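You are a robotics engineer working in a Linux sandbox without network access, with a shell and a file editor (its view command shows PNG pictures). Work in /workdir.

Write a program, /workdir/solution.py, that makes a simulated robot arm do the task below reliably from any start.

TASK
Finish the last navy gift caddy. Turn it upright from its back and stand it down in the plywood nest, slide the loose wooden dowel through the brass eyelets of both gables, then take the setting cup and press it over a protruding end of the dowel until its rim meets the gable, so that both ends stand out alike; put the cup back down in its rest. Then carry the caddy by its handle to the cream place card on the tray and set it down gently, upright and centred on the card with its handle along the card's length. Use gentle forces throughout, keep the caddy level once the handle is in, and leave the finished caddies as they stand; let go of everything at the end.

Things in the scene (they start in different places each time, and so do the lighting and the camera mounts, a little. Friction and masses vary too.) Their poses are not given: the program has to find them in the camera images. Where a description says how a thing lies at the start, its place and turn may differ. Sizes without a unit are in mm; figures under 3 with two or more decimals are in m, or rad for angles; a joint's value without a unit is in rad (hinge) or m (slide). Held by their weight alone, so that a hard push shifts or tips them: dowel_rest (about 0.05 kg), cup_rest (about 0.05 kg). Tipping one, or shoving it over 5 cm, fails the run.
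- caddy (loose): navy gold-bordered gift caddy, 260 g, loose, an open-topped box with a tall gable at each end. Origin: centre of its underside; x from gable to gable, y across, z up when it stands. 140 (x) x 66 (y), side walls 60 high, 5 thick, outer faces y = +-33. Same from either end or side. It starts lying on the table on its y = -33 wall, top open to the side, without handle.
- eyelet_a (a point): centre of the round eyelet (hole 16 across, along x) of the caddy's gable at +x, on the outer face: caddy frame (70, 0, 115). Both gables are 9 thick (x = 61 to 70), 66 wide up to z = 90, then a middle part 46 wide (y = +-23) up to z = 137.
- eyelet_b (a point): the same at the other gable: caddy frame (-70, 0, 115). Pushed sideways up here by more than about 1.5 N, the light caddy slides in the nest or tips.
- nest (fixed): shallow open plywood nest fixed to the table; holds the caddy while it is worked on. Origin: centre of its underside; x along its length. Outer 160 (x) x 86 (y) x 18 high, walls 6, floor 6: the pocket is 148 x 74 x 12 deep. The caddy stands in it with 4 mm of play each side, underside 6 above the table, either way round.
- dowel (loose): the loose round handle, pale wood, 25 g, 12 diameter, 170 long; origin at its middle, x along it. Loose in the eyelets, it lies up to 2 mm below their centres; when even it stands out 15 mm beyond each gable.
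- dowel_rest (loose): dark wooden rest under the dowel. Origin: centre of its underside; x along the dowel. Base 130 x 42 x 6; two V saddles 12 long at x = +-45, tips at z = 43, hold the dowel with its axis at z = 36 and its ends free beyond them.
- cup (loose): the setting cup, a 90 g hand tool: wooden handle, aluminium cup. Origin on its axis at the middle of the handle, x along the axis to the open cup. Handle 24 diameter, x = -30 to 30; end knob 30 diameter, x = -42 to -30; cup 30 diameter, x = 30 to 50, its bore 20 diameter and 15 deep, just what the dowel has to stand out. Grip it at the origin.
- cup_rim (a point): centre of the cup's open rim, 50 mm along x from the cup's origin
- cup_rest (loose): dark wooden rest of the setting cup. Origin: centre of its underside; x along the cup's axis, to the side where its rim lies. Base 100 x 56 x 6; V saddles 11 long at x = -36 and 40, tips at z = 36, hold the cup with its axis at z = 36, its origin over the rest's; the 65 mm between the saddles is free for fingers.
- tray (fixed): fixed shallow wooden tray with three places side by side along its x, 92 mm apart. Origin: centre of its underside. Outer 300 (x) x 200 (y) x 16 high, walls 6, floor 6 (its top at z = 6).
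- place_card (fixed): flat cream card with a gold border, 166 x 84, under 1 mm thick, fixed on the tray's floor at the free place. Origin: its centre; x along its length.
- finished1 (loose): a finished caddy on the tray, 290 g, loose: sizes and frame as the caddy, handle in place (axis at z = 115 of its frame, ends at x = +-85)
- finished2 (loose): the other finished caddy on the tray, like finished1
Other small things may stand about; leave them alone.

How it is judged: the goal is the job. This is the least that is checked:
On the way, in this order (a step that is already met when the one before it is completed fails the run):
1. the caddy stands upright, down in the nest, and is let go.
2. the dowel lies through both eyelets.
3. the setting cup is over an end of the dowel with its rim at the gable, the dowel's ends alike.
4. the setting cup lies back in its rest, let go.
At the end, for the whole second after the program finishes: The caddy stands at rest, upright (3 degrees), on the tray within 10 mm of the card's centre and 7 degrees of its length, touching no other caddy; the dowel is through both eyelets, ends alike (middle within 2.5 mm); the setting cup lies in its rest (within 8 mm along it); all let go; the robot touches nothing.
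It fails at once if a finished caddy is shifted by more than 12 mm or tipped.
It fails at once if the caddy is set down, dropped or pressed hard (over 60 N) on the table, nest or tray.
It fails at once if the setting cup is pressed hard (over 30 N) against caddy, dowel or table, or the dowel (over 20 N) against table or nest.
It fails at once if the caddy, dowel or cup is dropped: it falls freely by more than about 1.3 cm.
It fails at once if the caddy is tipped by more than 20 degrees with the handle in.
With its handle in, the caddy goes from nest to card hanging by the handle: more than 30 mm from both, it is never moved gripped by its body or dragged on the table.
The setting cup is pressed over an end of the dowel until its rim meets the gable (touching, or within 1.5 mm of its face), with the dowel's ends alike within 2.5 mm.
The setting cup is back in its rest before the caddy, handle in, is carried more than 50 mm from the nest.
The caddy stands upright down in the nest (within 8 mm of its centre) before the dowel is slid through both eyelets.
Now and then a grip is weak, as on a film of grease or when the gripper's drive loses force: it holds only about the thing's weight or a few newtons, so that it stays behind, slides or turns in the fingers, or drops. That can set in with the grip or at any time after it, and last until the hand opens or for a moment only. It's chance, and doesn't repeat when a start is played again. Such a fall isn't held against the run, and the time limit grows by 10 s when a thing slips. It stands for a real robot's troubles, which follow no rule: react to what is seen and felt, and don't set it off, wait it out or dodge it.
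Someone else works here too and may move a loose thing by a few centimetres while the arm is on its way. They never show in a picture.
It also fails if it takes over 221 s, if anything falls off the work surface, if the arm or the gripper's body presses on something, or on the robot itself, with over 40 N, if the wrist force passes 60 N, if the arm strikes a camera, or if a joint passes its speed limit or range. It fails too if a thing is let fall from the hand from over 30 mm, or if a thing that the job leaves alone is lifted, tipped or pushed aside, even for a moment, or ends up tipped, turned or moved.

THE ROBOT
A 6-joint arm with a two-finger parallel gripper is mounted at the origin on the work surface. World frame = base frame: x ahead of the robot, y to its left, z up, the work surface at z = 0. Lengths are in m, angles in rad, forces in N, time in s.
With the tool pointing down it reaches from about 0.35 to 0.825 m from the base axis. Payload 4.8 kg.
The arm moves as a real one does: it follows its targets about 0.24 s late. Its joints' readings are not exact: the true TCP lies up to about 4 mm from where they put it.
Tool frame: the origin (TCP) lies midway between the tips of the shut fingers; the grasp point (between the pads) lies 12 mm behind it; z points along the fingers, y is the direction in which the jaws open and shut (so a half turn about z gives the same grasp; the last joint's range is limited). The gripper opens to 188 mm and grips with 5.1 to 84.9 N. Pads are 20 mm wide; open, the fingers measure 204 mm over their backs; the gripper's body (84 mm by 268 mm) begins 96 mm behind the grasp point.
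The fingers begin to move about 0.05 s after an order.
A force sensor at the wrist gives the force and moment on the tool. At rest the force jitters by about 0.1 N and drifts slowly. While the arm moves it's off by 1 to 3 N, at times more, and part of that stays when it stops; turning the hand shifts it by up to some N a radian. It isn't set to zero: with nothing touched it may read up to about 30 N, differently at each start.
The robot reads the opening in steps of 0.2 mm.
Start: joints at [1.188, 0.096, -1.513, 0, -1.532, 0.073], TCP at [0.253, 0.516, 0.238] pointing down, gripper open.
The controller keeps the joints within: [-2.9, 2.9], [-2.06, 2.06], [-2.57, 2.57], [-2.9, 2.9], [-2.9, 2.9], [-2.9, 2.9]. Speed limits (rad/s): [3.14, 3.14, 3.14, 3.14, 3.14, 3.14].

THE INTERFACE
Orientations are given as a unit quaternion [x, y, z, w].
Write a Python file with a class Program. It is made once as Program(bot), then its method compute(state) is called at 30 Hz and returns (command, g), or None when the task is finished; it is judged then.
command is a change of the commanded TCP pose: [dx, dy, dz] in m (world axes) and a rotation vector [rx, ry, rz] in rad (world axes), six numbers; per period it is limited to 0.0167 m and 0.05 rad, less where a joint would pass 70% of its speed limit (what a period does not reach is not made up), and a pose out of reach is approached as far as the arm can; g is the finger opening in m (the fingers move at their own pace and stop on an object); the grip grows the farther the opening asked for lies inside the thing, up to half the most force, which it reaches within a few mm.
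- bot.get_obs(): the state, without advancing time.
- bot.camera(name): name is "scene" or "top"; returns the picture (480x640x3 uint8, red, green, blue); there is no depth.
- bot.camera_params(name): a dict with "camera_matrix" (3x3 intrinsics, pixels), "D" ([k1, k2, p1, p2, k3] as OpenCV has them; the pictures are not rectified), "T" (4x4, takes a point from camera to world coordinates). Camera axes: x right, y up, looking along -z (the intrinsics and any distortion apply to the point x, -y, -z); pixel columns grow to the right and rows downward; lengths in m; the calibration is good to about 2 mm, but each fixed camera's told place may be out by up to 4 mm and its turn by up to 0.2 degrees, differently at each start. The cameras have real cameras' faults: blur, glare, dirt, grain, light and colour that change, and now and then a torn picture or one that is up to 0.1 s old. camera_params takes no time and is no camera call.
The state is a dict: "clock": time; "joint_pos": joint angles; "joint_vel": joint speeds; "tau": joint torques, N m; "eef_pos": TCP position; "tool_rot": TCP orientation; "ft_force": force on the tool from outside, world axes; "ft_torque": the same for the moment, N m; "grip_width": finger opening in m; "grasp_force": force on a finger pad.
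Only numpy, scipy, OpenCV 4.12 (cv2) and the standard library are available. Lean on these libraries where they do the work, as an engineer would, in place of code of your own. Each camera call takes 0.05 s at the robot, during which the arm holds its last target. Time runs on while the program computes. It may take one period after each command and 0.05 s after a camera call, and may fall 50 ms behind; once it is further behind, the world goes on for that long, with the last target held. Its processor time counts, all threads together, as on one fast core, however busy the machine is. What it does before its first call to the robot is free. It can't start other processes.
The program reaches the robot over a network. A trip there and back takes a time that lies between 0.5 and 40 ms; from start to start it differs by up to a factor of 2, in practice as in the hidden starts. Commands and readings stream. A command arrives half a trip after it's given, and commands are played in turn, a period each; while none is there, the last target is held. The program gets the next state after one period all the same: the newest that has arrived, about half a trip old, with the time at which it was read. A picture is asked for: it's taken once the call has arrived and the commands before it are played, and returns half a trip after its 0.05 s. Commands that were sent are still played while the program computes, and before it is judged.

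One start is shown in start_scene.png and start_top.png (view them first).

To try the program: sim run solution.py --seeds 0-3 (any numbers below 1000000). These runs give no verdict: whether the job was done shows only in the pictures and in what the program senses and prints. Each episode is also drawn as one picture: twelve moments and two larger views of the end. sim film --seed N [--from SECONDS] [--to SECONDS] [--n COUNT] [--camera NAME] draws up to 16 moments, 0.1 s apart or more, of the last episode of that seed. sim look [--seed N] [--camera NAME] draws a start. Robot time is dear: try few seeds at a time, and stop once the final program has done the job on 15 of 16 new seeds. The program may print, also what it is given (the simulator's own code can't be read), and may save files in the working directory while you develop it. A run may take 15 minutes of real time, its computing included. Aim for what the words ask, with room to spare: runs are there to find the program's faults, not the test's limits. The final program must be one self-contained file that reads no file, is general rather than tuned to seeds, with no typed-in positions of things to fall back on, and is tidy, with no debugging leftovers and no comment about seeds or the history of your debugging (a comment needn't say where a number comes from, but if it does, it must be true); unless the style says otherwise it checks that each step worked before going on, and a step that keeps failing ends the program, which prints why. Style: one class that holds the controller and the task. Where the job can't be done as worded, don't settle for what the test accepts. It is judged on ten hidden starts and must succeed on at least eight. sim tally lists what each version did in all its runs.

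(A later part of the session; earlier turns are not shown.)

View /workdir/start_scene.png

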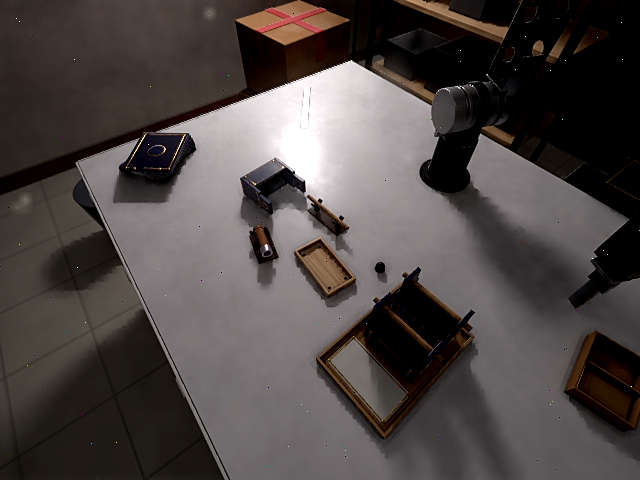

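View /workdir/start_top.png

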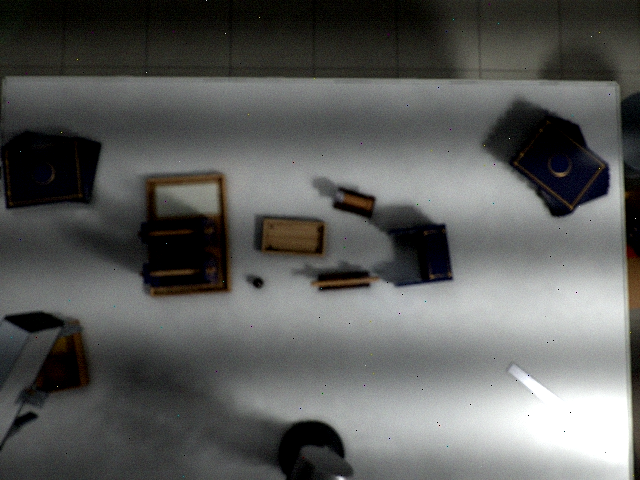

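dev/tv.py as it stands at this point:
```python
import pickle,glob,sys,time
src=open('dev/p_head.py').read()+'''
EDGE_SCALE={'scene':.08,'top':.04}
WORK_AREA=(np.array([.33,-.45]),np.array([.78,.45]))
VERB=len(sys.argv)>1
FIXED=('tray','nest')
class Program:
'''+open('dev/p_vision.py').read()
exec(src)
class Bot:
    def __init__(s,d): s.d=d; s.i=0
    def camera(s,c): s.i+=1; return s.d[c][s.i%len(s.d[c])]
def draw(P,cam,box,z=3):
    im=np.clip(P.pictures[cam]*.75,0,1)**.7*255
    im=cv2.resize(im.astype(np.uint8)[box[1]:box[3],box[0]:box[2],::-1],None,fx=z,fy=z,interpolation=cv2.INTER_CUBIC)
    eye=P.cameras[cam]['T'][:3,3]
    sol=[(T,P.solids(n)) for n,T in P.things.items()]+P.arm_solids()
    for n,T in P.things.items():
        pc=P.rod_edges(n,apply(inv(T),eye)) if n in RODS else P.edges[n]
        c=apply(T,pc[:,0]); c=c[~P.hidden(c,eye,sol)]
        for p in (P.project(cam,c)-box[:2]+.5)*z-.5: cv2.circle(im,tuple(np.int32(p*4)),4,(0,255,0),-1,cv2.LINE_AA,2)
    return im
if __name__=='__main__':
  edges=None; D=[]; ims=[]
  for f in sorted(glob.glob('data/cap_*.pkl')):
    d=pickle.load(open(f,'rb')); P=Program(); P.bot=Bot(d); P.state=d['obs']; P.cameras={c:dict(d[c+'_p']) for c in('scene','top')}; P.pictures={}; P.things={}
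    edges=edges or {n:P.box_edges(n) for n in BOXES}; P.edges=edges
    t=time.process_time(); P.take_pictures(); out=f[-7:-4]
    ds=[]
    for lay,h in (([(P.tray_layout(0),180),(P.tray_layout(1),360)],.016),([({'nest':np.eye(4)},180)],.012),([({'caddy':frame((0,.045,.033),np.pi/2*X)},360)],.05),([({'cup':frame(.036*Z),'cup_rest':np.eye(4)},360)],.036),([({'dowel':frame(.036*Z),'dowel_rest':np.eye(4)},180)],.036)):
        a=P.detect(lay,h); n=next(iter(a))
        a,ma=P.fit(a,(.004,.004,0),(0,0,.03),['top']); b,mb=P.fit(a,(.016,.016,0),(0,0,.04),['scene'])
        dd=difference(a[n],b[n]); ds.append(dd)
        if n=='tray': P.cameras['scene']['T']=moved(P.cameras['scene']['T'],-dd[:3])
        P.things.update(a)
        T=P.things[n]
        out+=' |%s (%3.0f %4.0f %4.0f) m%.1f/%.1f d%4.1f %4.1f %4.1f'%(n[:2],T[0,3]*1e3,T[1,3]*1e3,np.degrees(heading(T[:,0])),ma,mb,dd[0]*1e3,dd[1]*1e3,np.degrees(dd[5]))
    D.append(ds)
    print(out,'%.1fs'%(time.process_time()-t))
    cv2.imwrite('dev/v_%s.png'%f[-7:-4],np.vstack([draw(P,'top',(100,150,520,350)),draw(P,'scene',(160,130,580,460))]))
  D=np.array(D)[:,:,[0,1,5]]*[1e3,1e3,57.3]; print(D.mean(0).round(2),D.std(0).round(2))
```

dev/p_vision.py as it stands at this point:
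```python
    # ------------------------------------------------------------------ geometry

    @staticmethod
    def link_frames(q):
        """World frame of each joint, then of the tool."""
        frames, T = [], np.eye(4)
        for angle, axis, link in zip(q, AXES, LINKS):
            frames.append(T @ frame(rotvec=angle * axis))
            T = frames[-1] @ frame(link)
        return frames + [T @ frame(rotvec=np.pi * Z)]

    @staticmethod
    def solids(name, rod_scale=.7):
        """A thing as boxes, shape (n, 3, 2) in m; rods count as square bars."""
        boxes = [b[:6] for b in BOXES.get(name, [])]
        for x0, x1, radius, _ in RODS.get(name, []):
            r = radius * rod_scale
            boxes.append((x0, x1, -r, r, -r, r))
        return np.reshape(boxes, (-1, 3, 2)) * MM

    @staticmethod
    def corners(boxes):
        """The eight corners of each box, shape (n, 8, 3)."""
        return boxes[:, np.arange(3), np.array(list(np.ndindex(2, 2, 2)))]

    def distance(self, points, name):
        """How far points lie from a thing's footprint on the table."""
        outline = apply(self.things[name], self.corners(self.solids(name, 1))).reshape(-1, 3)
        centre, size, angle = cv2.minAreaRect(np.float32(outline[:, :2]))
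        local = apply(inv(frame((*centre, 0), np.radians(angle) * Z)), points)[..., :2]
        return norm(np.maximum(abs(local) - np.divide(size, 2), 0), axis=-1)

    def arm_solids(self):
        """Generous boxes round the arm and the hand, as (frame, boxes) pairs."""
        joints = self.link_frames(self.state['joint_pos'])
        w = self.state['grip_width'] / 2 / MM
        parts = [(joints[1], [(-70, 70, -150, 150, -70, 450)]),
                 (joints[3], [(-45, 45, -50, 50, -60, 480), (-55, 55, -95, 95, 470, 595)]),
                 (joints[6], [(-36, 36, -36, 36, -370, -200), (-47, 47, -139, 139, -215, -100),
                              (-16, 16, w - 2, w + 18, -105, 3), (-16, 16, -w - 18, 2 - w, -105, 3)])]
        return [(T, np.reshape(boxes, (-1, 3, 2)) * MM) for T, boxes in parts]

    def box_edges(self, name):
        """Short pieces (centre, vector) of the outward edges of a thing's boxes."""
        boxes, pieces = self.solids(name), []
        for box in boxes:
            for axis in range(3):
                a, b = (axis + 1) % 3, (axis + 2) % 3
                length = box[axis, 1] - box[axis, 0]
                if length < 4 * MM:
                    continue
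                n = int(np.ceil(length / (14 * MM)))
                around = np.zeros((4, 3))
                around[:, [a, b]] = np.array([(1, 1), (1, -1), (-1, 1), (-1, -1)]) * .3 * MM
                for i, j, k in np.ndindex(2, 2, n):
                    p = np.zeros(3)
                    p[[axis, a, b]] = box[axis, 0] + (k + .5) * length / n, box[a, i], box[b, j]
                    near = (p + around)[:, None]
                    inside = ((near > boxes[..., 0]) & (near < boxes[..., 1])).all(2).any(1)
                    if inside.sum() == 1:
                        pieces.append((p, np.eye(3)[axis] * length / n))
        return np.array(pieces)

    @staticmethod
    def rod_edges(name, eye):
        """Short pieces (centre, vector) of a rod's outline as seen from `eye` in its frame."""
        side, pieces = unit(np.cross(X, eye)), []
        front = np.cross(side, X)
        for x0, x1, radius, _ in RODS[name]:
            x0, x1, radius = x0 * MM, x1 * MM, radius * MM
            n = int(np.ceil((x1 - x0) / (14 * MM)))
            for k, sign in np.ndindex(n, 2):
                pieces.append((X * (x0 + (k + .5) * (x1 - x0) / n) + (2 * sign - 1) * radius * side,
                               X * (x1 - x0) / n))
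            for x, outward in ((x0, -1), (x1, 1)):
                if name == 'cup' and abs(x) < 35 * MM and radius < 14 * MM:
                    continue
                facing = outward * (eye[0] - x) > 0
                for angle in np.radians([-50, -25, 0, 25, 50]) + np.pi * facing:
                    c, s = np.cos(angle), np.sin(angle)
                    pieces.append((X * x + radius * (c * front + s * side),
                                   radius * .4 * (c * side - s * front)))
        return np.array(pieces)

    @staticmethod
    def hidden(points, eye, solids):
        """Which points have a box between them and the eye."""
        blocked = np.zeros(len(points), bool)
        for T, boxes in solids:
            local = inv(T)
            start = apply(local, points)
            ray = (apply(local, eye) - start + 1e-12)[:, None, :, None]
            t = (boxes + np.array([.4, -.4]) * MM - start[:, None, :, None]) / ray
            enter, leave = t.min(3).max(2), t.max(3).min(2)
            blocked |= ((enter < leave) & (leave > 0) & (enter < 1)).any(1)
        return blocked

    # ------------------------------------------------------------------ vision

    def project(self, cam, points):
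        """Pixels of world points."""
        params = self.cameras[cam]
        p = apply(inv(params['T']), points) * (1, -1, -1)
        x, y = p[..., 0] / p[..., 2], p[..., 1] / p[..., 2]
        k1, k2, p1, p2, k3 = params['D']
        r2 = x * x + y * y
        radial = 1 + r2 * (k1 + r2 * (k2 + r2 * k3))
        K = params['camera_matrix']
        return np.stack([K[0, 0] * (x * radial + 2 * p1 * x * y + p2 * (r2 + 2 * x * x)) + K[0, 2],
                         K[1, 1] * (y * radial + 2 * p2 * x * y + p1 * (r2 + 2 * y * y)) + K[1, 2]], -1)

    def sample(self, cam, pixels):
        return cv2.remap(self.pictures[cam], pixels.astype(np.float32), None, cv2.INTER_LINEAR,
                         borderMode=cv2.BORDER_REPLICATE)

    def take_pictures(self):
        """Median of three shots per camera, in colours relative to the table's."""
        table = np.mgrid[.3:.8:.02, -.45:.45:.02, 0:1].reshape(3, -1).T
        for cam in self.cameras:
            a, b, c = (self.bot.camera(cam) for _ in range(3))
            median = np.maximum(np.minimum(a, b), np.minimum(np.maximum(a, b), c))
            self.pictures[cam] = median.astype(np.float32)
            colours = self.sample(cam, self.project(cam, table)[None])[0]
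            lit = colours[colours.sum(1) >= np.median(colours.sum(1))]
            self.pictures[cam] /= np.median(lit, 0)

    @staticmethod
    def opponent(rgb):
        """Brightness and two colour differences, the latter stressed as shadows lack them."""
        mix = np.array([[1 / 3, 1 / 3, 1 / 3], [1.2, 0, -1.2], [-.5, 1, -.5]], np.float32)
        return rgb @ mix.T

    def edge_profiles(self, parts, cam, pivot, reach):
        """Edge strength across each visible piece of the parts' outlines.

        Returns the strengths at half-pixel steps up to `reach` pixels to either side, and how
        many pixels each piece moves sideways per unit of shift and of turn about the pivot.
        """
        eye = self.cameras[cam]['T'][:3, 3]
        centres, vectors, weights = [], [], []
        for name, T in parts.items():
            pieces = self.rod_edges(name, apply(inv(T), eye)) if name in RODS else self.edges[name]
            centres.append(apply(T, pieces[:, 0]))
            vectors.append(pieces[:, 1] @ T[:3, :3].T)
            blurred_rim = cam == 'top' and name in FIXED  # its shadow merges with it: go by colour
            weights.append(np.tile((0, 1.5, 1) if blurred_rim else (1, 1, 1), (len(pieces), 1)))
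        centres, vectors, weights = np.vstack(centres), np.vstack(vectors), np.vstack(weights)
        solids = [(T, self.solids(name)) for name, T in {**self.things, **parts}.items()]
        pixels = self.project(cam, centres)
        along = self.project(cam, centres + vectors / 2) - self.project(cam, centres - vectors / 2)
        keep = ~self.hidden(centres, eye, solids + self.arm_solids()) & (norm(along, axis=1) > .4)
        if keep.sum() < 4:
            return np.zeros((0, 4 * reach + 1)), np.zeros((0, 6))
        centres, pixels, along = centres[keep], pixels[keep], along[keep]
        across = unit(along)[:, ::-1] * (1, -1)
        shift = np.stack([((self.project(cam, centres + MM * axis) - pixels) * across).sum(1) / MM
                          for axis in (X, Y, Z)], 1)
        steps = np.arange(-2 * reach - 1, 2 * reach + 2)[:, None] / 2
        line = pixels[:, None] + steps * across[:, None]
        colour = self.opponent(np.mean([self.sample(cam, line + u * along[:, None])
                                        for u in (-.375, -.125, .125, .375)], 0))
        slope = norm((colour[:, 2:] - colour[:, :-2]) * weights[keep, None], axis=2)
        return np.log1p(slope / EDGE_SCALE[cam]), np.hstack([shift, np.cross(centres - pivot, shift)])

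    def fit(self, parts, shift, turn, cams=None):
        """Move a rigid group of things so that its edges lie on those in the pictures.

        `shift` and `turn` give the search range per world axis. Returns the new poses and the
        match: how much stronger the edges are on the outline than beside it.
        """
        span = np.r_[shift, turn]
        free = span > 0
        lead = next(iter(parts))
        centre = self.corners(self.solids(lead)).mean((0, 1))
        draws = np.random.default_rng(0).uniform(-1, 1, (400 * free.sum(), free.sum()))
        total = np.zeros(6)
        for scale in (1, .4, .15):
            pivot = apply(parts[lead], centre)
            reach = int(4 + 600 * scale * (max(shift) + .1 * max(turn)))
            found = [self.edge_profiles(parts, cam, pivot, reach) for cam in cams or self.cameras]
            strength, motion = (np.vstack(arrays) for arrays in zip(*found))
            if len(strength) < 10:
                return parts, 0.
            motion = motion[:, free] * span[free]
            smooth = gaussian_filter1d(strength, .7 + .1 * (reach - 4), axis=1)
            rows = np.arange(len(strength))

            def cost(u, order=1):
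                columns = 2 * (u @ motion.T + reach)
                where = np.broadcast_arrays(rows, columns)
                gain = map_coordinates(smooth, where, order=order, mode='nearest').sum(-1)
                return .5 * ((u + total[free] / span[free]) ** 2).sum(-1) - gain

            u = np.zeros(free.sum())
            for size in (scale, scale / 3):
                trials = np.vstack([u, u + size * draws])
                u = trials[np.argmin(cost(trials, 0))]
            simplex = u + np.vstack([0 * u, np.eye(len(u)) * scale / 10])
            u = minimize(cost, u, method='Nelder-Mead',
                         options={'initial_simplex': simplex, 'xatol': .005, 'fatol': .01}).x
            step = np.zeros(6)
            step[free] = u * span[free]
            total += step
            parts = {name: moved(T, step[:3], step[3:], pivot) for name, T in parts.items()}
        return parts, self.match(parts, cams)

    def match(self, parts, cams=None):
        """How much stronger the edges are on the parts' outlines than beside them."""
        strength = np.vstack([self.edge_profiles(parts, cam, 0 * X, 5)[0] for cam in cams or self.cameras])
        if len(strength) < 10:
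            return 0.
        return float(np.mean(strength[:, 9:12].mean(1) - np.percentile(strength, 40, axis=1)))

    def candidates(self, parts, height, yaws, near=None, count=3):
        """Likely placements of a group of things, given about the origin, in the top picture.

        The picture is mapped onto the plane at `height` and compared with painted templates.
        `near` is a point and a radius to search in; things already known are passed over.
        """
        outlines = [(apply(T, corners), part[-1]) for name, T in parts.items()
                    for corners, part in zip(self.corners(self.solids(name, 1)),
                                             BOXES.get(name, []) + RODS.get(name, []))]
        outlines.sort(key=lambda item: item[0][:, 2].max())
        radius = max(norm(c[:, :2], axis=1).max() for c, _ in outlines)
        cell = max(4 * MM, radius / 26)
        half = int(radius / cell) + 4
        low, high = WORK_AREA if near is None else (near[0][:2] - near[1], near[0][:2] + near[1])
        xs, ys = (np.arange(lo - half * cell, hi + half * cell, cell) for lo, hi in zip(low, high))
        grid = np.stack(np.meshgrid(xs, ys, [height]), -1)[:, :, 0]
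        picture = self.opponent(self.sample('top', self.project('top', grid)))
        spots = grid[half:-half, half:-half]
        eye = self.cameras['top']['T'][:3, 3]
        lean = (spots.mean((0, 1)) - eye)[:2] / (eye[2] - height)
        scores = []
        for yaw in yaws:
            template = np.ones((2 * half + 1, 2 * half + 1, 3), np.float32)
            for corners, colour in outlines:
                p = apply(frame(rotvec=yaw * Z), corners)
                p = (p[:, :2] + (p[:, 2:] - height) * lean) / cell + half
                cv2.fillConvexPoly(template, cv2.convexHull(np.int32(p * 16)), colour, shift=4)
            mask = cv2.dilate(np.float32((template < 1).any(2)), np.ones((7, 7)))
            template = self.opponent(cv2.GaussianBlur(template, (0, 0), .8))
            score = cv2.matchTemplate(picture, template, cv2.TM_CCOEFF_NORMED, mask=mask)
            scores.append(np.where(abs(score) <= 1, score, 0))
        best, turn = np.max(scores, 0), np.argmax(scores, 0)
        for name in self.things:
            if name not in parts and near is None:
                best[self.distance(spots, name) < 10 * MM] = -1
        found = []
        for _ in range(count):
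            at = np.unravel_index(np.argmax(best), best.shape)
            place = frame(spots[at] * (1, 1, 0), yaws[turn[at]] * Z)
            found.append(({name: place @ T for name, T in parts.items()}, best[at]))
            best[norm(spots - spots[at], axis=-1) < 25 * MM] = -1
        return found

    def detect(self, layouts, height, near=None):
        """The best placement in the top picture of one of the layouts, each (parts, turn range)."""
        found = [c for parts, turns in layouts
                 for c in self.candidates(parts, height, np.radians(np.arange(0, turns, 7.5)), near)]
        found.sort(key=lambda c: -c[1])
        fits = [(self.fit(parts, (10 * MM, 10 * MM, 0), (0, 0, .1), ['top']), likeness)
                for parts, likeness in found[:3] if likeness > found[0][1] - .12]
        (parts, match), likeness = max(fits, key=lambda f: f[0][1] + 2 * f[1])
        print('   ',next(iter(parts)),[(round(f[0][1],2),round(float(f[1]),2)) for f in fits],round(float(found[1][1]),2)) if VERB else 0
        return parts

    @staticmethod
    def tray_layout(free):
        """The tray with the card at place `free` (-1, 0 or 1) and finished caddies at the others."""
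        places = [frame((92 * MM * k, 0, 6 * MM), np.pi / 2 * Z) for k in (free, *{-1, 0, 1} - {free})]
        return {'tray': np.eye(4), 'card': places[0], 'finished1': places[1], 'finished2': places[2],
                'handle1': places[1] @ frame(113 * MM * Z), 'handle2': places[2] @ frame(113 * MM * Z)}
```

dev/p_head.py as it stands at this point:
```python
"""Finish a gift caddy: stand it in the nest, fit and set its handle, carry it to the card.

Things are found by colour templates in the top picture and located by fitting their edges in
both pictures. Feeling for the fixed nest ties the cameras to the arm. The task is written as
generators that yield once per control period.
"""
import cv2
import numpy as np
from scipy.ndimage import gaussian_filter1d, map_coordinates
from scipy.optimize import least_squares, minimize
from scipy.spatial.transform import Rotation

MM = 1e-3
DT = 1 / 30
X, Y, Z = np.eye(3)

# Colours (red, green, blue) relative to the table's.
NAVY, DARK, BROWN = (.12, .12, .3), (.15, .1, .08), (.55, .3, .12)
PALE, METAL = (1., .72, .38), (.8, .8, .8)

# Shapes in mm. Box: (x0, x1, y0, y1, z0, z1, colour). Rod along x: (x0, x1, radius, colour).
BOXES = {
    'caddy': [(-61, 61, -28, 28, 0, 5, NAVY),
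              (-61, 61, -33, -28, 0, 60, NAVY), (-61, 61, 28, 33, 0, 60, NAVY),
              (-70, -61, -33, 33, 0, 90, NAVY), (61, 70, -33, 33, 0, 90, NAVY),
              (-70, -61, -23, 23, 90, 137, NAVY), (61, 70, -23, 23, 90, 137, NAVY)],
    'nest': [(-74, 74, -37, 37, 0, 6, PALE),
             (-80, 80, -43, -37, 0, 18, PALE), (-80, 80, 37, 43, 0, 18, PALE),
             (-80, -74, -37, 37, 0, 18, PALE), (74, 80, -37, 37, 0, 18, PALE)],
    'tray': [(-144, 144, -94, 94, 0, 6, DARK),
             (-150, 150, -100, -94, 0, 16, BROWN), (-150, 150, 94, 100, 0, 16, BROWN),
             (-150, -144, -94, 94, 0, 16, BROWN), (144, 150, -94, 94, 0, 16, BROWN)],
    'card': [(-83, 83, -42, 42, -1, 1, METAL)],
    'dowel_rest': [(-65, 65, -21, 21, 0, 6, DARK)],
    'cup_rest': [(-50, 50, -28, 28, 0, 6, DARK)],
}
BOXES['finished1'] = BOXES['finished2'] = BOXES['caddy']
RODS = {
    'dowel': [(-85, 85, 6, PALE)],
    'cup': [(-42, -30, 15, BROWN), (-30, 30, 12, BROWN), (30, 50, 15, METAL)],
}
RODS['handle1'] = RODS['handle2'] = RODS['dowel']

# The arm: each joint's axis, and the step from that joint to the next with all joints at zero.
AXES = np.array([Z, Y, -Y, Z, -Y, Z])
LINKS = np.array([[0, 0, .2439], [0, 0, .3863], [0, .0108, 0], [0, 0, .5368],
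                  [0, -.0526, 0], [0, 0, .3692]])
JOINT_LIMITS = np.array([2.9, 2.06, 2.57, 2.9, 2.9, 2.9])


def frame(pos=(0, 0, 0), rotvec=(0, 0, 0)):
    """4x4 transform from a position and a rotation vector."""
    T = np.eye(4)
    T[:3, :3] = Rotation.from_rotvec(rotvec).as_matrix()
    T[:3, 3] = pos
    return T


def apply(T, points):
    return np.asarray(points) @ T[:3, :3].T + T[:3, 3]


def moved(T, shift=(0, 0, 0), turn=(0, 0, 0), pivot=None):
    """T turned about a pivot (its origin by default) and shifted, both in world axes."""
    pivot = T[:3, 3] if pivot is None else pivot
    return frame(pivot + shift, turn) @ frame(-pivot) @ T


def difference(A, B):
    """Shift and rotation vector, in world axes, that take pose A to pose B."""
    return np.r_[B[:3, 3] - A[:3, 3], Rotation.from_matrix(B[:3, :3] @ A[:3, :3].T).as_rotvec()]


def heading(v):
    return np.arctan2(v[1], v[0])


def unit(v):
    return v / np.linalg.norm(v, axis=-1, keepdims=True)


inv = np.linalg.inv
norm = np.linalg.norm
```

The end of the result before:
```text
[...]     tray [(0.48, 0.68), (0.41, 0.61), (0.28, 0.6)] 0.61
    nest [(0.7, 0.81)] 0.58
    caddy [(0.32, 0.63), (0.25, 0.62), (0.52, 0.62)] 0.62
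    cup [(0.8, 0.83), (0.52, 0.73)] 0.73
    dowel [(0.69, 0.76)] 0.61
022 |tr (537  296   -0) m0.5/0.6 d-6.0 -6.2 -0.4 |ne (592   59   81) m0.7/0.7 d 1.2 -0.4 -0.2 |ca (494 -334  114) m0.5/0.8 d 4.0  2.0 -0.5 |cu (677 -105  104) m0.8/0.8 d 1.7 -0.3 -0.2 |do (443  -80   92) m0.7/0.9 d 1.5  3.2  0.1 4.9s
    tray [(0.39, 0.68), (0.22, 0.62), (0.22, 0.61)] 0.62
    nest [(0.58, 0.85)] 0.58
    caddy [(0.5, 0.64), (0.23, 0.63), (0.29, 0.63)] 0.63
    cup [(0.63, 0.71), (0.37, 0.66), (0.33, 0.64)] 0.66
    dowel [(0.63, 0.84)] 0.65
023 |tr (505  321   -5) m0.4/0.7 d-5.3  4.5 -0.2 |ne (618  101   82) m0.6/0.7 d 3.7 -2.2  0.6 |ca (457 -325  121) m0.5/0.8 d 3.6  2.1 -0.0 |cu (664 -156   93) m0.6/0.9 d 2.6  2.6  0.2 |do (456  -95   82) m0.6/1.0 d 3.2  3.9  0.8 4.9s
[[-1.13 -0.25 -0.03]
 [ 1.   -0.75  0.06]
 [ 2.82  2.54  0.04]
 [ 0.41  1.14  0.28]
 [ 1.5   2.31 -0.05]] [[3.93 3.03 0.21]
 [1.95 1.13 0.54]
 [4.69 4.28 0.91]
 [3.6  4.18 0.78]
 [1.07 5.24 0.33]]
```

```bash
cd /workdir; python3 - <<'E'
s=open('dev/p_vision.py').read()
s=s.replace("picture = self.opponent(self.sample('top', self.project('top', grid)))","picture = self.opponent(np.log(self.sample('top', self.project('top', grid)) + .1))")
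s=s.replace("template = self.opponent(cv2.GaussianBlur(template, (0, 0), .8))","template = self.opponent(np.log(cv2.GaussianBlur(template, (0, 0), .8) + .1))")
s=s.replace("found[:3] if likeness > found[0][1] - .12","found[:4] if likeness > found[0][1] - .12").replace("count=3","count=4")
open('dev/p_vision.py','w').write(s)
s=open('dev/p_head.py').read()
s=s.replace("(.12, .12, .3), (.15, .1, .08)","(.08, .08, .16), (.12, .08, .06)")
open('dev/p_head.py','w').write(s)
s=open('dev/tv.py').read()
c="([({'caddy':frame((0,.045,.033),np.pi/2*X)},360)],.05)"
s=s.replace(c+",","").replace("180)],.036)):","180)],.036),"+c+"):")
open('dev/tv.py','w').write(s)
E
OMP_NUM_THREADS=1 python3 dev/tv.py v > dev/o.txt; grep -v '^    ' dev/o.txt; grep -E '^    (caddy|cup|dowel|nest)' dev/o.txt | sort | grep '), ('
```

```text
000 |tr (473  355  179) m0.4/0.6 d-10.5 -3.3  0.0 |ne (585  114   94) m0.5/0.7 d 2.2 -1.3  0.6 |cu (671  -75   83) m0.8/1.0 d 2.2  1.7  1.0 |do (460  -88   79) m0.6/1.0 d 2.1 -0.5 -0.5 |ca (480 -380  108) m0.6/0.8 d 1.1 -1.8  0.1 5.1s
001 |tr (462  395    1) m0.5/0.8 d-1.0  1.7  0.1 |ne (546   85   82) m0.7/0.6 d 2.1 -0.5  0.6 |cu (676 -112   95) m0.7/0.8 d 0.6  2.0  1.0 |do (454 -107   90) m0.6/1.0 d 0.1  0.1  0.0 |ca (501 -374  158) m0.3/0.8 d-3.7 -10.9 -0.0 5.1s
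002 |tr (514  382    3) m0.5/0.6 d 3.2 -6.0 -0.4 |ne (606  106   88) m0.7/0.7 d-0.6  2.4 -0.5 |cu (641 -119   81) m0.7/1.0 d 1.1  4.8 -0.4 |do (473 -129   90) m0.5/0.9 d 3.1  3.1  0.1 |ca (508 -378  178) m0.6/0.8 d 0.5  3.8 -0.6 5.1s
003 |tr (495  330 -176) m0.5/0.6 d-4.7  1.4 -0.1 |ne (596   24   81) m0.7/0.7 d-1.5  0.6 -1.0 |cu (663 -162   86) m0.8/0.9 d-1.2  3.7  0.4 |do (465  -64   88) m0.8/1.0 d 0.3  2.1 -0.2 |ca (495 -362  121) m0.5/0.8 d 2.5  7.8  0.4 4.9s
004 |tr (555  301   -0) m0.5/0.7 d-0.8  1.3  0.2 |ne (543   54   82) m0.7/0.7 d 2.5 -2.4  0.0 |cu (666 -136   78) m0.7/1.0 d 3.4  1.8  1.7 |do (436  -66   94) m0.6/1.0 d 2.0 -3.4  0.0 |ca (516 -344  115) m0.5/1.0 d 4.5 -0.2 -0.2 4.9s
005 |tr (533  344    3) m0.4/0.6 d-0.1 -0.4  0.2 |ne (576   71   79) m0.6/0.5 d-0.0 -1.5 -0.2 |cu (662 -129   96) m0.7/0.8 d 3.0 -1.5  0.1 |do (419  -90   82) m0.6/0.9 d 1.8 -1.6 -0.3 |ca (455 -323  128) m0.5/0.8 d 3.3 -0.9  0.2 4.8s
006 |tr (455  332 -180) m0.4/0.7 d 3.3  1.9  0.0 |ne (638   12   86) m0.6/0.6 d 3.7 -1.8  0.4 |cu (651 -196  103) m0.6/0.9 d 2.1 -1.4 -1.6 |do (432  -93  101) m0.5/0.9 d 2.2 -2.5  0.0 |ca (447 -359  143) m0.6/0.9 d 1.8 -0.0  0.9 4.8s
007 |tr (546  296    0) m0.5/0.7 d-0.9  1.3 -0.2 |ne (551   27   98) m0.8/0.7 d 0.6 -1.7 -1.0 |cu (667 -156   93) m0.8/1.0 d-1.3  1.2  0.9 |do (446  -30   90) m0.8/1.1 d-0.0 -0.0 -0.0 |ca (502 -329  133) m0.5/0.8 d 0.5  2.7 -0.0 4.9s
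008 |tr (487  400  177) m0.4/0.7 d 1.9 -0.1  0.0 |ne (540   78   87) m0.6/0.7 d-1.3  0.5 -0.1 |cu (671 -166   93) m0.8/0.9 d 0.0 -0.0 -0.0 |do (426  -73   86) m0.8/0.9 d 1.8  2.6  0.1 |ca (504 -298  158) m0.4/1.0 d-0.2  2.6  0.2 4.9s
009 |tr (485  318    4) m0.4/0.6 d-8.6  0.0  0.2 |ne (623   82   99) m0.6/0.6 d-0.2  1.5  0.0 |cu (661 -119   83) m0.7/0.9 d 1.8  3.6  0.1 |do (472 -110   82) m0.5/1.0 d 2.7  7.3  0.1 |ca (525 -383  157) m0.4/1.0 d 2.2  1.8 -0.2 4.9s
010 |tr (506  403  178) m0.5/0.7 d-0.4  2.7 -0.2 |ne (564   82   97) m0.7/0.7 d 2.8 -1.1  0.1 |cu (693 -190   78) m0.8/1.1 d 2.4  1.8  1.1 |do (476   -1   96) m0.8/1.0 d 1.6 -0.2  0.0 |ca (510 -412  122) m0.6/0.9 d 4.3  1.7  0.0 4.8s
011 |tr (503  340    4) m0.4/0.7 d 0.3 -1.9 -0.1 |ne (621   45   81) m0.7/0.6 d-1.3  0.2 -0.0 |cu (691 -137   82) m0.8/1.0 d 1.3  3.2  0.8 |do (478    5   93) m0.6/0.6 d 1.5  1.6  0.1 |ca (443 -333  134) m0.4/0.8 d 2.0  4.3 -0.1 4.7s
012 |tr (472  419    1) m0.4/0.7 d 1.3 -1.3  0.1 |ne (494  118   81) m0.6/0.6 d 2.9 -0.5  1.0 |cu (669 -181  101) m0.7/0.7 d 1.4  2.0 -0.5 |do (469  -79   83) m0.6/1.0 d 1.4 -1.1  0.0 |ca (546 -419 -149) m0.4/0.4 d 1.3  2.6  2.9 4.8s
013 |tr (503  367 -176) m0.5/0.6 d-4.2 -1.5  0.1 |ne (586   86   78) m0.6/0.6 d-0.8 -1.1  0.5 |cu (643 -128  100) m0.7/0.8 d-0.3  1.6  0.0 |do (507  -97   95) m0.6/0.9 d-0.2  1.8 -0.0 |ca (508 -337  129) m0.5/0.9 d 1.5  1.1  0.4 4.5s
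014 |tr (477  398  176) m0.5/0.6 d 2.3 -0.9  0.3 |ne (574   75   95) m0.6/0.6 d-1.2 -1.4 -0.1 |cu (677 -206  106) m0.6/0.7 d 0.6  2.0 -1.1 |do (460   -1   94) m0.7/0.7 d 1.0  2.1 -0.3 |ca (475 -355  171) m0.5/0.8 d 0.1  4.6 -0.1 4.6s
015 |tr (508  341 -178) m0.4/0.5 d 1.1 -2.8 -0.0 |ne (521   42   86) m0.7/0.7 d 0.6 -0.1  0.6 |cu (678 -103   90) m0.7/0.8 d-1.8  4.7  1.0 |do (425  -89   91) m0.7/1.0 d-0.0  3.2 -0.2 |ca (487 -308  108) m0.5/0.8 d 0.8  4.1 -0.3 4.5s
016 |tr (495  374   -1) m0.5/0.6 d 2.4  6.8  0.2 |ne (596  -25   98) m0.5/0.6 d-0.5  0.4 -0.6 |cu (690 -180   87) m0.7/0.8 d 0.3  1.9 -0.5 |do (417 -109   92) m0.4/0.7 d 2.7  4.0 -0.8 |ca (440 -372  136) m0.4/0.7 d 2.6  7.3  0.0 4.4s
017 |tr (519  364    3) m0.4/0.7 d 5.9 -5.1 -0.0 |ne (530   20   92) m0.7/0.6 d 4.5 -1.3  0.3 |cu (685 -127   74) m0.6/1.0 d 2.4  1.1  1.0 |do (439  -55   95) m0.6/0.9 d 2.0 -3.6  0.0 |ca (454 -343  125) m0.5/0.8 d 2.9  2.0  0.1 4.5s
018 |tr (480  376  176) m0.5/0.5 d 2.1  1.3  0.1 |ne (620   87   92) m0.7/0.6 d-2.7 -1.5 -0.7 |cu (658 -145   93) m0.7/0.7 d-1.2  1.5  0.7 |do (492  -33  105) m0.5/0.7 d 0.3  2.5  0.5 |ca (421 -398  109) m0.6/1.0 d 0.7  2.6 -0.2 4.5s
019 |tr (525  363    1) m0.6/0.7 d-4.3 -1.3 -0.2 |ne (522   99   90) m0.8/0.6 d 1.6 -2.0  0.9 |cu (641 -125   95) m0.8/1.0 d-0.1  1.6  0.2 |do (437  -99   87) m0.8/1.1 d-0.1 -1.7 -0.0 |ca (504 -385   29) m0.2/0.2 d 6.4  4.2  2.5 4.4s
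020 |tr (468  405 -179) m0.4/0.5 d 1.1 -0.7  0.0 |ne (538   16  102) m0.6/0.7 d-0.7 -1.6 -0.7 |cu (688 -113   84) m0.8/1.0 d-1.2  1.7 -0.0 |do (438 -100   77) m0.8/1.0 d 0.5  2.4 -0.0 |ca (707  223   93) m0.1/0.0 d-1.3  8.7 -0.9 4.4s
021 |tr (518  359   -1) m0.4/0.7 d-4.3  2.3 -0.3 |ne (542   82   97) m0.6/0.6 d 4.3 -0.7  0.1 |cu (661 -184   88) m0.7/0.9 d 1.1  3.0 -1.3 |do (441  -48   88) m0.5/0.9 d 2.4  1.9  0.6 |ca (524 -386  167) m0.5/0.8 d 0.2  7.1  0.1 4.6s
022 |tr (537  296   -0) m0.5/0.6 d-5.9 -6.2 -0.4 |ne (592   59   81) m0.7/0.7 d 1.2 -0.4 -0.3 |cu (677 -105  104) m0.8/0.8 d 1.7 -0.3 -0.2 |do (443  -80   92) m0.7/0.9 d 1.5  3.2  0.1 |ca (495 -334  115) m0.5/0.8 d 3.6  1.9 -0.2 4.7s
023 |tr (505  321   -5) m0.4/0.7 d-5.3  4.5 -0.2 |ne (618  101   82) m0.6/0.7 d 3.7 -2.2  0.6 |cu (664 -156   93) m0.6/0.9 d 2.6  2.6  0.2 |do (456  -96   82) m0.6/1.0 d 3.7  4.4  0.1 |ca (456 -325  121) m0.5/0.8 d 3.6  2.2 -0.2 4.7s
[[-1.09 -0.26 -0.02]
 [ 0.9  -0.73  0.03]
 [ 0.88  1.84  0.19]
 [ 1.43  1.15 -0.02]
 [ 1.72  2.46  0.2 ]] [[3.97 3.03 0.19]
 [2.03 1.17 0.56]
 [1.47 1.55 0.81]
 [1.1  2.6  0.29]
 [2.06 3.84 0.82]]
    caddy [(0.05, 0.62), (0.07, 0.62), (0.07, 0.62), (0.06, 0.62)] 0.62
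    caddy [(0.21, 0.63), (0.37, 0.62), (0.18, 0.56), (0.24, 0.56)] 0.62
    caddy [(0.23, 0.64), (0.46, 0.64), (0.33, 0.62), (0.23, 0.56)] 0.64
    caddy [(0.24, 0.63), (0.33, 0.59), (0.53, 0.59), (0.15, 0.58)] 0.59
    caddy [(0.25, 0.59), (0.31, 0.58), (0.22, 0.56), (0.2, 0.55)] 0.58
    caddy [(0.25, 0.61), (0.21, 0.59), (0.2, 0.55), (0.21, 0.55)] 0.59
    caddy [(0.42, 0.78), (0.21, 0.69)] 0.69
    caddy [(0.44, 0.59), (0.21, 0.59), (0.26, 0.57), (0.24, 0.56)] 0.59
    caddy [(0.44, 0.7), (0.25, 0.62), (0.19, 0.61), (0.23, 0.58)] 0.62
    caddy [(0.45, 0.72), (0.23, 0.66)] 0.66
    caddy [(0.47, 0.64), (0.23, 0.6), (0.24, 0.59), (0.19, 0.58)] 0.6
    caddy [(0.47, 0.67), (0.18, 0.63), (0.27, 0.59)] 0.63
    caddy [(0.5, 0.61), (0.29, 0.6), (0.21, 0.56), (0.16, 0.55)] 0.6
    caddy [(0.51, 0.69), (0.22, 0.65), (0.2, 0.6)] 0.65
    caddy [(0.53, 0.61), (0.28, 0.59), (0.24, 0.57), (0.14, 0.56)] 0.59
    caddy [(0.53, 0.68), (0.15, 0.62), (0.21, 0.58), (0.16, 0.57)] 0.62
    caddy [(0.55, 0.62), (0.21, 0.62), (0.21, 0.6), (0.13, 0.55)] 0.62
    caddy [(0.55, 0.66), (0.03, 0.61), (0.05, 0.61), (0.04, 0.6)] 0.61
    caddy [(0.55, 0.66), (0.26, 0.6), (0.17, 0.6), (0.16, 0.56)] 0.6
    caddy [(0.55, 0.66), (0.27, 0.63), (0.23, 0.58), (0.25, 0.55)] 0.63
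    caddy [(0.56, 0.62), (0.22, 0.58), (0.18, 0.56), (0.27, 0.56)] 0.58
    caddy [(0.57, 0.63), (0.22, 0.59), (0.28, 0.58), (0.26, 0.58)] 0.59
    caddy [(0.57, 0.72), (0.28, 0.64)] 0.64
    caddy [(0.6, 0.63), (0.41, 0.57), (0.27, 0.52)] 0.57
    cup [(0.36, 0.62), (0.32, 0.6), (0.63, 0.59), (0.33, 0.59)] 0.6
    cup [(0.61, 0.78), (0.41, 0.71)] 0.71
    cup [(0.61, 0.79), (0.61, 0.7)] 0.7
    cup [(0.63, 0.79), (0.41, 0.72)] 0.72
    cup [(0.68, 0.76), (0.41, 0.68), (0.23, 0.66), (0.2, 0.65)] 0.68
    cup [(0.68, 0.84), (0.44, 0.75)] 0.75
    cup [(0.68, 0.85), (0.45, 0.74)] 0.74
    cup [(0.69, 0.83), (0.44, 0.73)] 0.73
    cup [(0.69, 0.88), (0.45, 0.77)] 0.77
    cup [(0.7, 0.85), (0.49, 0.74)] 0.74
    cup [(0.71, 0.86), (0.46, 0.79)] 0.79
    cup [(0.72, 0.84), (0.42, 0.73)] 0.73
    cup [(0.72, 0.86), (0.46, 0.77)] 0.77
    cup [(0.74, 0.86), (0.48, 0.76)] 0.76
    cup [(0.75, 0.82), (0.5, 0.75)] 0.75
    cup [(0.76, 0.83), (0.48, 0.76)] 0.76
    cup [(0.76, 0.84), (0.51, 0.72)] 0.72
    cup [(0.78, 0.84), (0.49, 0.74)] 0.74
    cup [(0.8, 0.82), (0.52, 0.75)] 0.75
    cup [(0.81, 0.79), (0.54, 0.74)] 0.74
    cup [(0.83, 0.81), (0.75, 0.75)] 0.75
    cup [(0.83, 0.85), (0.54, 0.78)] 0.78
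    dowel [(0.51, 0.74), (0.37, 0.62)] 0.62
```

```bash
cd /workdir; python3 - <<'E'
s=open('dev/p_vision.py').read()
s=s.replace("picture = self.opponent(np.log(self.sample('top', self.project('top', grid)) + .1))","picture = self.relief(self.sample('top', self.project('top', grid)))")
a=s.index("            mask = cv2.dilate"); b=s.index("        best, turn =")
s=s[:a]+'''            template = self.relief(cv2.GaussianBlur(template, (0, 0), .7))
            scores.append(cv2.matchTemplate(picture, template, cv2.TM_CCORR) / (template ** 2).sum())
'''+s[b:]
s=s.replace('''    def edge_profiles(''','''    def relief(self, rgb):
        """Local colour contrast, evened out so that dim and bright places count alike."""
        colour = self.opponent(np.log(rgb + PA[0])) * np.float32((1, PA[3], PA[3]))
        detail = colour - cv2.GaussianBlur(colour, (0, 0), PA[1])
        level = cv2.GaussianBlur((detail ** 2).sum(2), (0, 0), 2)
        return detail / np.sqrt(level + PA[2] ** 2)[..., None]

    def edge_profiles(''').replace("half = int(radius / cell) + 4","half = int(radius / cell) + 6")
open('dev/p_vision.py','w').write(s)
s=open('dev/tv.py').read()
s=s.replace("VERB=","PA=[.15,2,.08,1.5]\nVERB=")
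open('dev/tv.py','w').write(s)
E
OMP_NUM_THREADS=1 python3 dev/tv.py v > dev/o.txt; grep -v '^    ' dev/o.txt; grep -E '^    ' dev/o.txt | sort | grep '), ('
```

```text
000 |tr (473  355  179) m0.4/0.6 d-10.7 -3.0  0.1 |ne (586  114   95) m0.5/0.7 d 1.4 -1.3 -0.0 |cu (671  -75   83) m0.8/1.0 d 2.3  1.0  1.1 |do (460  -88   79) m0.6/1.0 d 2.3 -0.8 -0.6 |ca (479 -380  108) m0.6/0.8 d 1.3 -2.0  0.2 1.7s
001 |tr (462  395    1) m0.5/0.8 d-1.0  1.7  0.1 |ne (546   85   82) m0.7/0.6 d 2.1 -0.5  0.6 |cu (676 -112   95) m0.7/0.8 d 0.6  2.0  1.0 |do (454 -107   90) m0.6/1.0 d 0.4  0.7  0.3 |ca (497 -387  158) m0.5/0.8 d 0.9  2.2  0.1 2.1s
002 |tr (514  383    3) m0.5/0.6 d 2.9 -6.2 -0.6 |ne (606  106   88) m0.7/0.7 d-0.1  2.4 -0.2 |cu (641 -118   81) m0.7/1.0 d 2.1  5.1  0.0 |do (473 -129   90) m0.5/0.9 d 3.2  3.1  0.1 |ca (508 -378  178) m0.6/0.8 d 0.7  3.0 -0.7 1.7s
003 |tr (495  331 -176) m0.5/0.6 d-4.5  1.2  0.1 |ne (596   24   81) m0.7/0.7 d-1.8  0.9 -0.9 |cu (663 -162   87) m0.8/0.9 d-1.2  4.0 -0.0 |do (465  -64   88) m0.8/1.0 d 0.1  2.9 -0.0 |ca (495 -362  121) m0.5/0.8 d 2.4  8.2  0.5 2.1s
004 |tr (555  301   -0) m0.5/0.7 d-0.8  1.3  0.2 |ne (543   54   82) m0.7/0.7 d 2.6 -2.0 -0.0 |cu (667 -136   79) m0.7/1.0 d 2.8  1.3  0.7 |do (436  -66   94) m0.6/1.0 d 1.9 -3.1  0.0 |ca (516 -345  115) m0.5/1.0 d 4.3 -0.1 -0.1 1.8s
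005 |tr (533  344    3) m0.4/0.6 d-0.1 -0.4  0.2 |ne (577   70   79) m0.7/0.5 d-0.3 -1.5 -0.0 |cu (662 -129   95) m0.7/0.8 d 3.1 -1.5  0.5 |do (419  -90   82) m0.6/0.9 d 1.8 -1.6 -0.3 |ca (455 -322  128) m0.5/0.8 d 3.9 -1.6  0.2 1.8s
006 |tr (455  332 -180) m0.4/0.7 d 3.4  2.0  0.0 |ne (639   12   86) m0.6/0.6 d 3.2 -1.8  0.7 |cu (651 -196  104) m0.6/0.9 d 2.1 -1.0 -2.1 |do (432  -94  101) m0.5/0.9 d 2.2 -2.1  0.0 |ca (447 -359  143) m0.6/0.9 d 1.9  0.3  0.9 1.8s
007 |tr (546  296    0) m0.5/0.7 d-0.9  1.3 -0.2 |ne (551   27   98) m0.8/0.7 d 0.6 -1.7 -1.0 |cu (667 -156   93) m0.8/1.0 d-1.3  1.2  0.9 |do (446  -30   90) m0.8/1.1 d-0.0  0.6 -0.0 |ca (502 -329  133) m0.5/0.8 d 0.3  2.7 -0.1 1.7s
008 |tr (487  400  177) m0.4/0.7 d 2.1  0.1  0.1 |ne (540   78   87) m0.6/0.7 d-1.0  0.1 -0.3 |cu (671 -166   93) m0.8/1.0 d 0.0 -0.0 -0.0 |do (426  -73   86) m0.8/0.9 d 1.8  2.8  0.1 |ca (504 -298  158) m0.4/1.0 d 0.1  2.3  0.7 1.9s
009 |tr (485  318    4) m0.4/0.6 d-8.6  0.0  0.2 |ne (623   82   99) m0.6/0.6 d-0.2  1.5  0.0 |cu (661 -119   83) m0.7/0.9 d 1.8  3.6  0.1 |do (472 -110   82) m0.5/1.0 d 2.7  7.3  0.1 |ca (525 -383  157) m0.4/1.0 d 2.2  2.0 -0.2 1.6s
010 |tr (506  403  178) m0.5/0.7 d-0.4  2.7 -0.2 |ne (564   82   97) m0.7/0.7 d 2.8 -1.1  0.1 |cu (693 -190   78) m0.8/1.1 d 1.7  1.6  0.1 |do (476   -1   96) m0.8/1.0 d 1.6 -0.2  0.0 |ca (511 -412  122) m0.6/0.9 d 4.0  1.5 -0.4 1.7s
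011 |tr (503  340    4) m0.4/0.7 d 0.3 -1.9 -0.1 |ne (621   45   81) m0.7/0.6 d-1.3  0.2 -0.0 |cu (691 -137   82) m0.8/1.0 d 1.3  3.2  0.8 |do (478    5   93) m0.6/0.6 d 1.5  1.6  0.1 |ca (443 -333  134) m0.4/0.8 d 2.0  4.3 -0.1 1.7s
012 |tr (472  419    1) m0.4/0.7 d 1.3 -1.3  0.1 |ne (494  118   81) m0.6/0.6 d 2.9 -0.7  1.0 |cu (669 -181  100) m0.7/0.7 d 1.4  2.0 -0.2 |do (469  -79   83) m0.6/1.0 d 1.4 -1.1  0.0 |ca (451 -398  121) m0.5/1.0 d 1.9  0.8  0.2 2.0s
013 |tr (503  367 -176) m0.5/0.6 d-4.2 -1.5  0.1 |ne (586   86   78) m0.6/0.6 d-0.8 -1.1  0.5 |cu (643 -128  100) m0.7/0.8 d-0.3  1.6  0.0 |do (507  -97   95) m0.6/0.9 d-0.2  1.8 -0.0 |ca (509 -337  129) m0.5/0.8 d 0.0  0.0  0.0 1.9s
014 |tr (478  398  176) m0.5/0.6 d 2.1 -1.0  0.1 |ne (574   75   95) m0.6/0.6 d-1.2 -1.4 -0.2 |cu (677 -206  105) m0.6/0.7 d 1.1  2.1 -0.2 |do (460   -1   94) m0.7/0.7 d 1.3  2.0 -0.1 |ca (475 -355  171) m0.6/0.8 d 0.0  4.5 -0.1 2.0s
015 |tr (507  341 -178) m0.4/0.5 d 1.2 -2.3  0.0 |ne (521   42   86) m0.6/0.7 d-0.2 -1.3  0.1 |cu (678 -103   90) m0.7/0.8 d-1.8  4.3  1.0 |do (425  -89   91) m0.7/0.9 d-0.4  2.0 -0.6 |ca (487 -308  109) m0.5/0.8 d 0.8  3.1 -0.3 1.7s
016 |tr (495  374   -1) m0.5/0.6 d 2.4  6.8  0.2 |ne (596  -25   98) m0.5/0.6 d-0.5  0.4 -0.6 |cu (690 -180   88) m0.7/0.8 d 0.7  2.2 -0.8 |do (417 -110   92) m0.4/0.7 d 2.8  4.1 -0.8 |ca (440 -372  136) m0.4/0.7 d 2.6  7.3  0.0 1.9s
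017 |tr (519  364    3) m0.4/0.7 d 5.9 -5.1 -0.0 |ne (530   20   92) m0.7/0.6 d 4.5 -1.3  0.3 |cu (685 -127   74) m0.6/1.0 d 2.4  1.0  1.0 |do (439  -55   95) m0.6/0.9 d 2.0 -3.6  0.0 |ca (454 -343  125) m0.5/0.8 d 3.3  2.2  0.2 1.6s
018 |tr (480  376  176) m0.5/0.5 d 2.1  1.3  0.1 |ne (620   87   92) m0.7/0.6 d-2.7 -1.5 -0.7 |cu (658 -145   93) m0.7/0.7 d-1.2  1.5  0.7 |do (492  -33  105) m0.5/0.7 d 0.3  2.5  0.5 |ca (420 -397  109) m0.6/1.0 d 0.7  2.5 -0.1 1.6s
019 |tr (525  363    1) m0.6/0.7 d-4.3 -1.3 -0.2 |ne (522   99   90) m0.8/0.6 d 1.6 -2.0  0.9 |cu (641 -125   95) m0.8/1.0 d-0.0  0.2  0.0 |do (437  -99   87) m0.8/1.1 d-0.1 -1.7 -0.0 |ca (440 -410  117) m0.5/0.9 d-0.1  0.2 -0.1 1.7s
020 |tr (468  405 -179) m0.4/0.5 d 1.1 -0.7  0.0 |ne (537   16  102) m0.6/0.7 d 0.1 -1.4 -0.6 |cu (688 -113   85) m0.8/1.0 d-1.3  1.2 -0.1 |do (438 -101   78) m0.8/1.0 d-0.5  3.7 -0.3 |ca (436 -349  137) m0.5/0.8 d-2.3  2.2 -0.0 1.7s
021 |tr (518  359   -1) m0.4/0.7 d-4.3  2.3 -0.3 |ne (542   82   97) m0.6/0.6 d 4.1  0.2  0.5 |cu (661 -184   88) m0.7/0.9 d 1.1  3.0 -1.3 |do (441  -48   88) m0.5/0.9 d 1.7  1.9  0.1 |ca (524 -386  167) m0.5/0.8 d 0.4  7.0  0.2 1.7s
022 |tr (537  296   -0) m0.5/0.6 d-6.0 -6.2 -0.4 |ne (592   59   81) m0.7/0.7 d 1.2 -0.4 -0.2 |cu (677 -105  105) m0.8/0.8 d 1.6 -0.1 -0.2 |do (443  -80   92) m0.7/0.9 d 1.5  3.4  0.1 |ca (494 -333  114) m0.5/0.8 d 3.7  1.7 -0.0 1.7s
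023 |tr (505  321   -5) m0.4/0.7 d-5.3  4.5 -0.2 |ne (618  100   82) m0.6/0.7 d 3.4 -2.1  0.7 |cu (664 -156   93) m0.6/0.9 d 2.6  2.6  0.2 |do (456  -96   82) m0.6/1.0 d 3.7  4.4  0.1 |ca (456 -325  121) m0.5/0.8 d 3.6  2.3 -0.2 1.9s
[[-1.1  -0.24 -0.02]
 [ 0.85 -0.74  0.03]
 [ 0.9   1.75  0.13]
 [ 1.37  1.28 -0.04]
 [ 1.61  2.37  0.03]] [[3.97 3.01 0.2 ]
 [1.95 1.15 0.55]
 [1.44 1.58 0.75]
 [1.16 2.6  0.28]
 [1.63 2.49 0.33]]
    caddy [(0.35, 0.44), (0.55, 0.39)] 0.39
    caddy [(0.37, 0.37), (0.52, 0.34), (0.23, 0.28)] 0.34
    caddy [(0.4, 0.28), (0.44, 0.27), (0.27, 0.24), (0.37, 0.24)] 0.27
    caddy [(0.42, 0.53), (0.23, 0.42)] 0.42
    caddy [(0.45, 0.34), (0.33, 0.32), (0.32, 0.27), (0.18, 0.26)] 0.32
    caddy [(0.45, 0.5), (0.3, 0.48)] 0.48
    caddy [(0.45, 0.51), (0.22, 0.44)] 0.44
    caddy [(0.46, 0.34), (0.26, 0.29), (0.17, 0.28), (0.18, 0.27)] 0.29
    caddy [(0.5, 0.41), (0.36, 0.38), (0.23, 0.37), (0.22, 0.31)] 0.38
    caddy [(0.51, 0.45), (0.42, 0.34)] 0.34
    caddy [(0.52, 0.38), (0.18, 0.29), (0.37, 0.29)] 0.29
    caddy [(0.52, 0.42), (0.33, 0.41), (0.39, 0.34), (0.31, 0.33)] 0.41
    caddy [(0.54, 0.33), (0.44, 0.28), (0.14, 0.24), (0.24, 0.23)] 0.28
    caddy [(0.54, 0.42), (0.41, 0.34), (0.2, 0.31), (0.19, 0.3)] 0.34
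    caddy [(0.54, 0.44), (0.4, 0.33)] 0.33
    caddy [(0.55, 0.31), (0.33, 0.26), (0.29, 0.25), (0.29, 0.24)] 0.26
    caddy [(0.55, 0.36), (0.27, 0.31), (0.25, 0.31), (0.34, 0.29)] 0.31
    caddy [(0.55, 0.41), (0.23, 0.37), (0.4, 0.35)] 0.37
    caddy [(0.55, 0.41), (0.33, 0.31)] 0.31
    caddy [(0.56, 0.36), (0.43, 0.3), (0.16, 0.28), (0.17, 0.27)] 0.3
    caddy [(0.57, 0.42), (0.36, 0.38)] 0.38
    caddy [(0.59, 0.36), (0.36, 0.33), (0.18, 0.32), (0.24, 0.28)] 0.33
    cup [(0.63, 0.53), (0.33, 0.41)] 0.41
    cup [(0.68, 0.52), (0.41, 0.41)] 0.41
    cup [(0.78, 0.53), (0.49, 0.41)] 0.41
    dowel [(0.62, 0.58), (0.48, 0.46)] 0.46
    dowel [(0.62, 0.58), (0.62, 0.48)] 0.48
    dowel [(0.64, 0.57), (0.47, 0.46)] 0.46
    dowel [(0.65, 0.57), (0.53, 0.46)] 0.46
    dowel [(0.77, 0.49), (0.58, 0.39)] 0.39
    dowel [(0.77, 0.49), (0.62, 0.4), (0.64, 0.4)] 0.4
    dowel [(0.81, 0.57), (0.67, 0.53), (0.51, 0.46)] 0.53
    tray [(0.38, 0.48), (0.3, 0.38)] 0.38
    tray [(0.39, 0.43), (0.29, 0.34)] 0.34
    tray [(0.39, 0.45), (0.33, 0.34)] 0.34
    tray [(0.41, 0.39), (0.34, 0.32)] 0.32
    tray [(0.43, 0.51), (0.35, 0.41)] 0.41
    tray [(0.45, 0.46), (0.3, 0.4), (0.25, 0.38), (0.15, 0.34)] 0.4
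    tray [(0.46, 0.48), (0.38, 0.43)] 0.43
    tray [(0.46, 0.49), (0.34, 0.44), (0.31, 0.37)] 0.44
    tray [(0.47, 0.46), (0.47, 0.36), (0.32, 0.35)] 0.36
    tray [(0.5, 0.51), (0.34, 0.39)] 0.39
    tray [(0.51, 0.44), (0.38, 0.39), (0.33, 0.35), (0.21, 0.33)] 0.39
    tray [(0.54, 0.45), (0.37, 0.45), (0.33, 0.37), (0.2, 0.35)] 0.45
```

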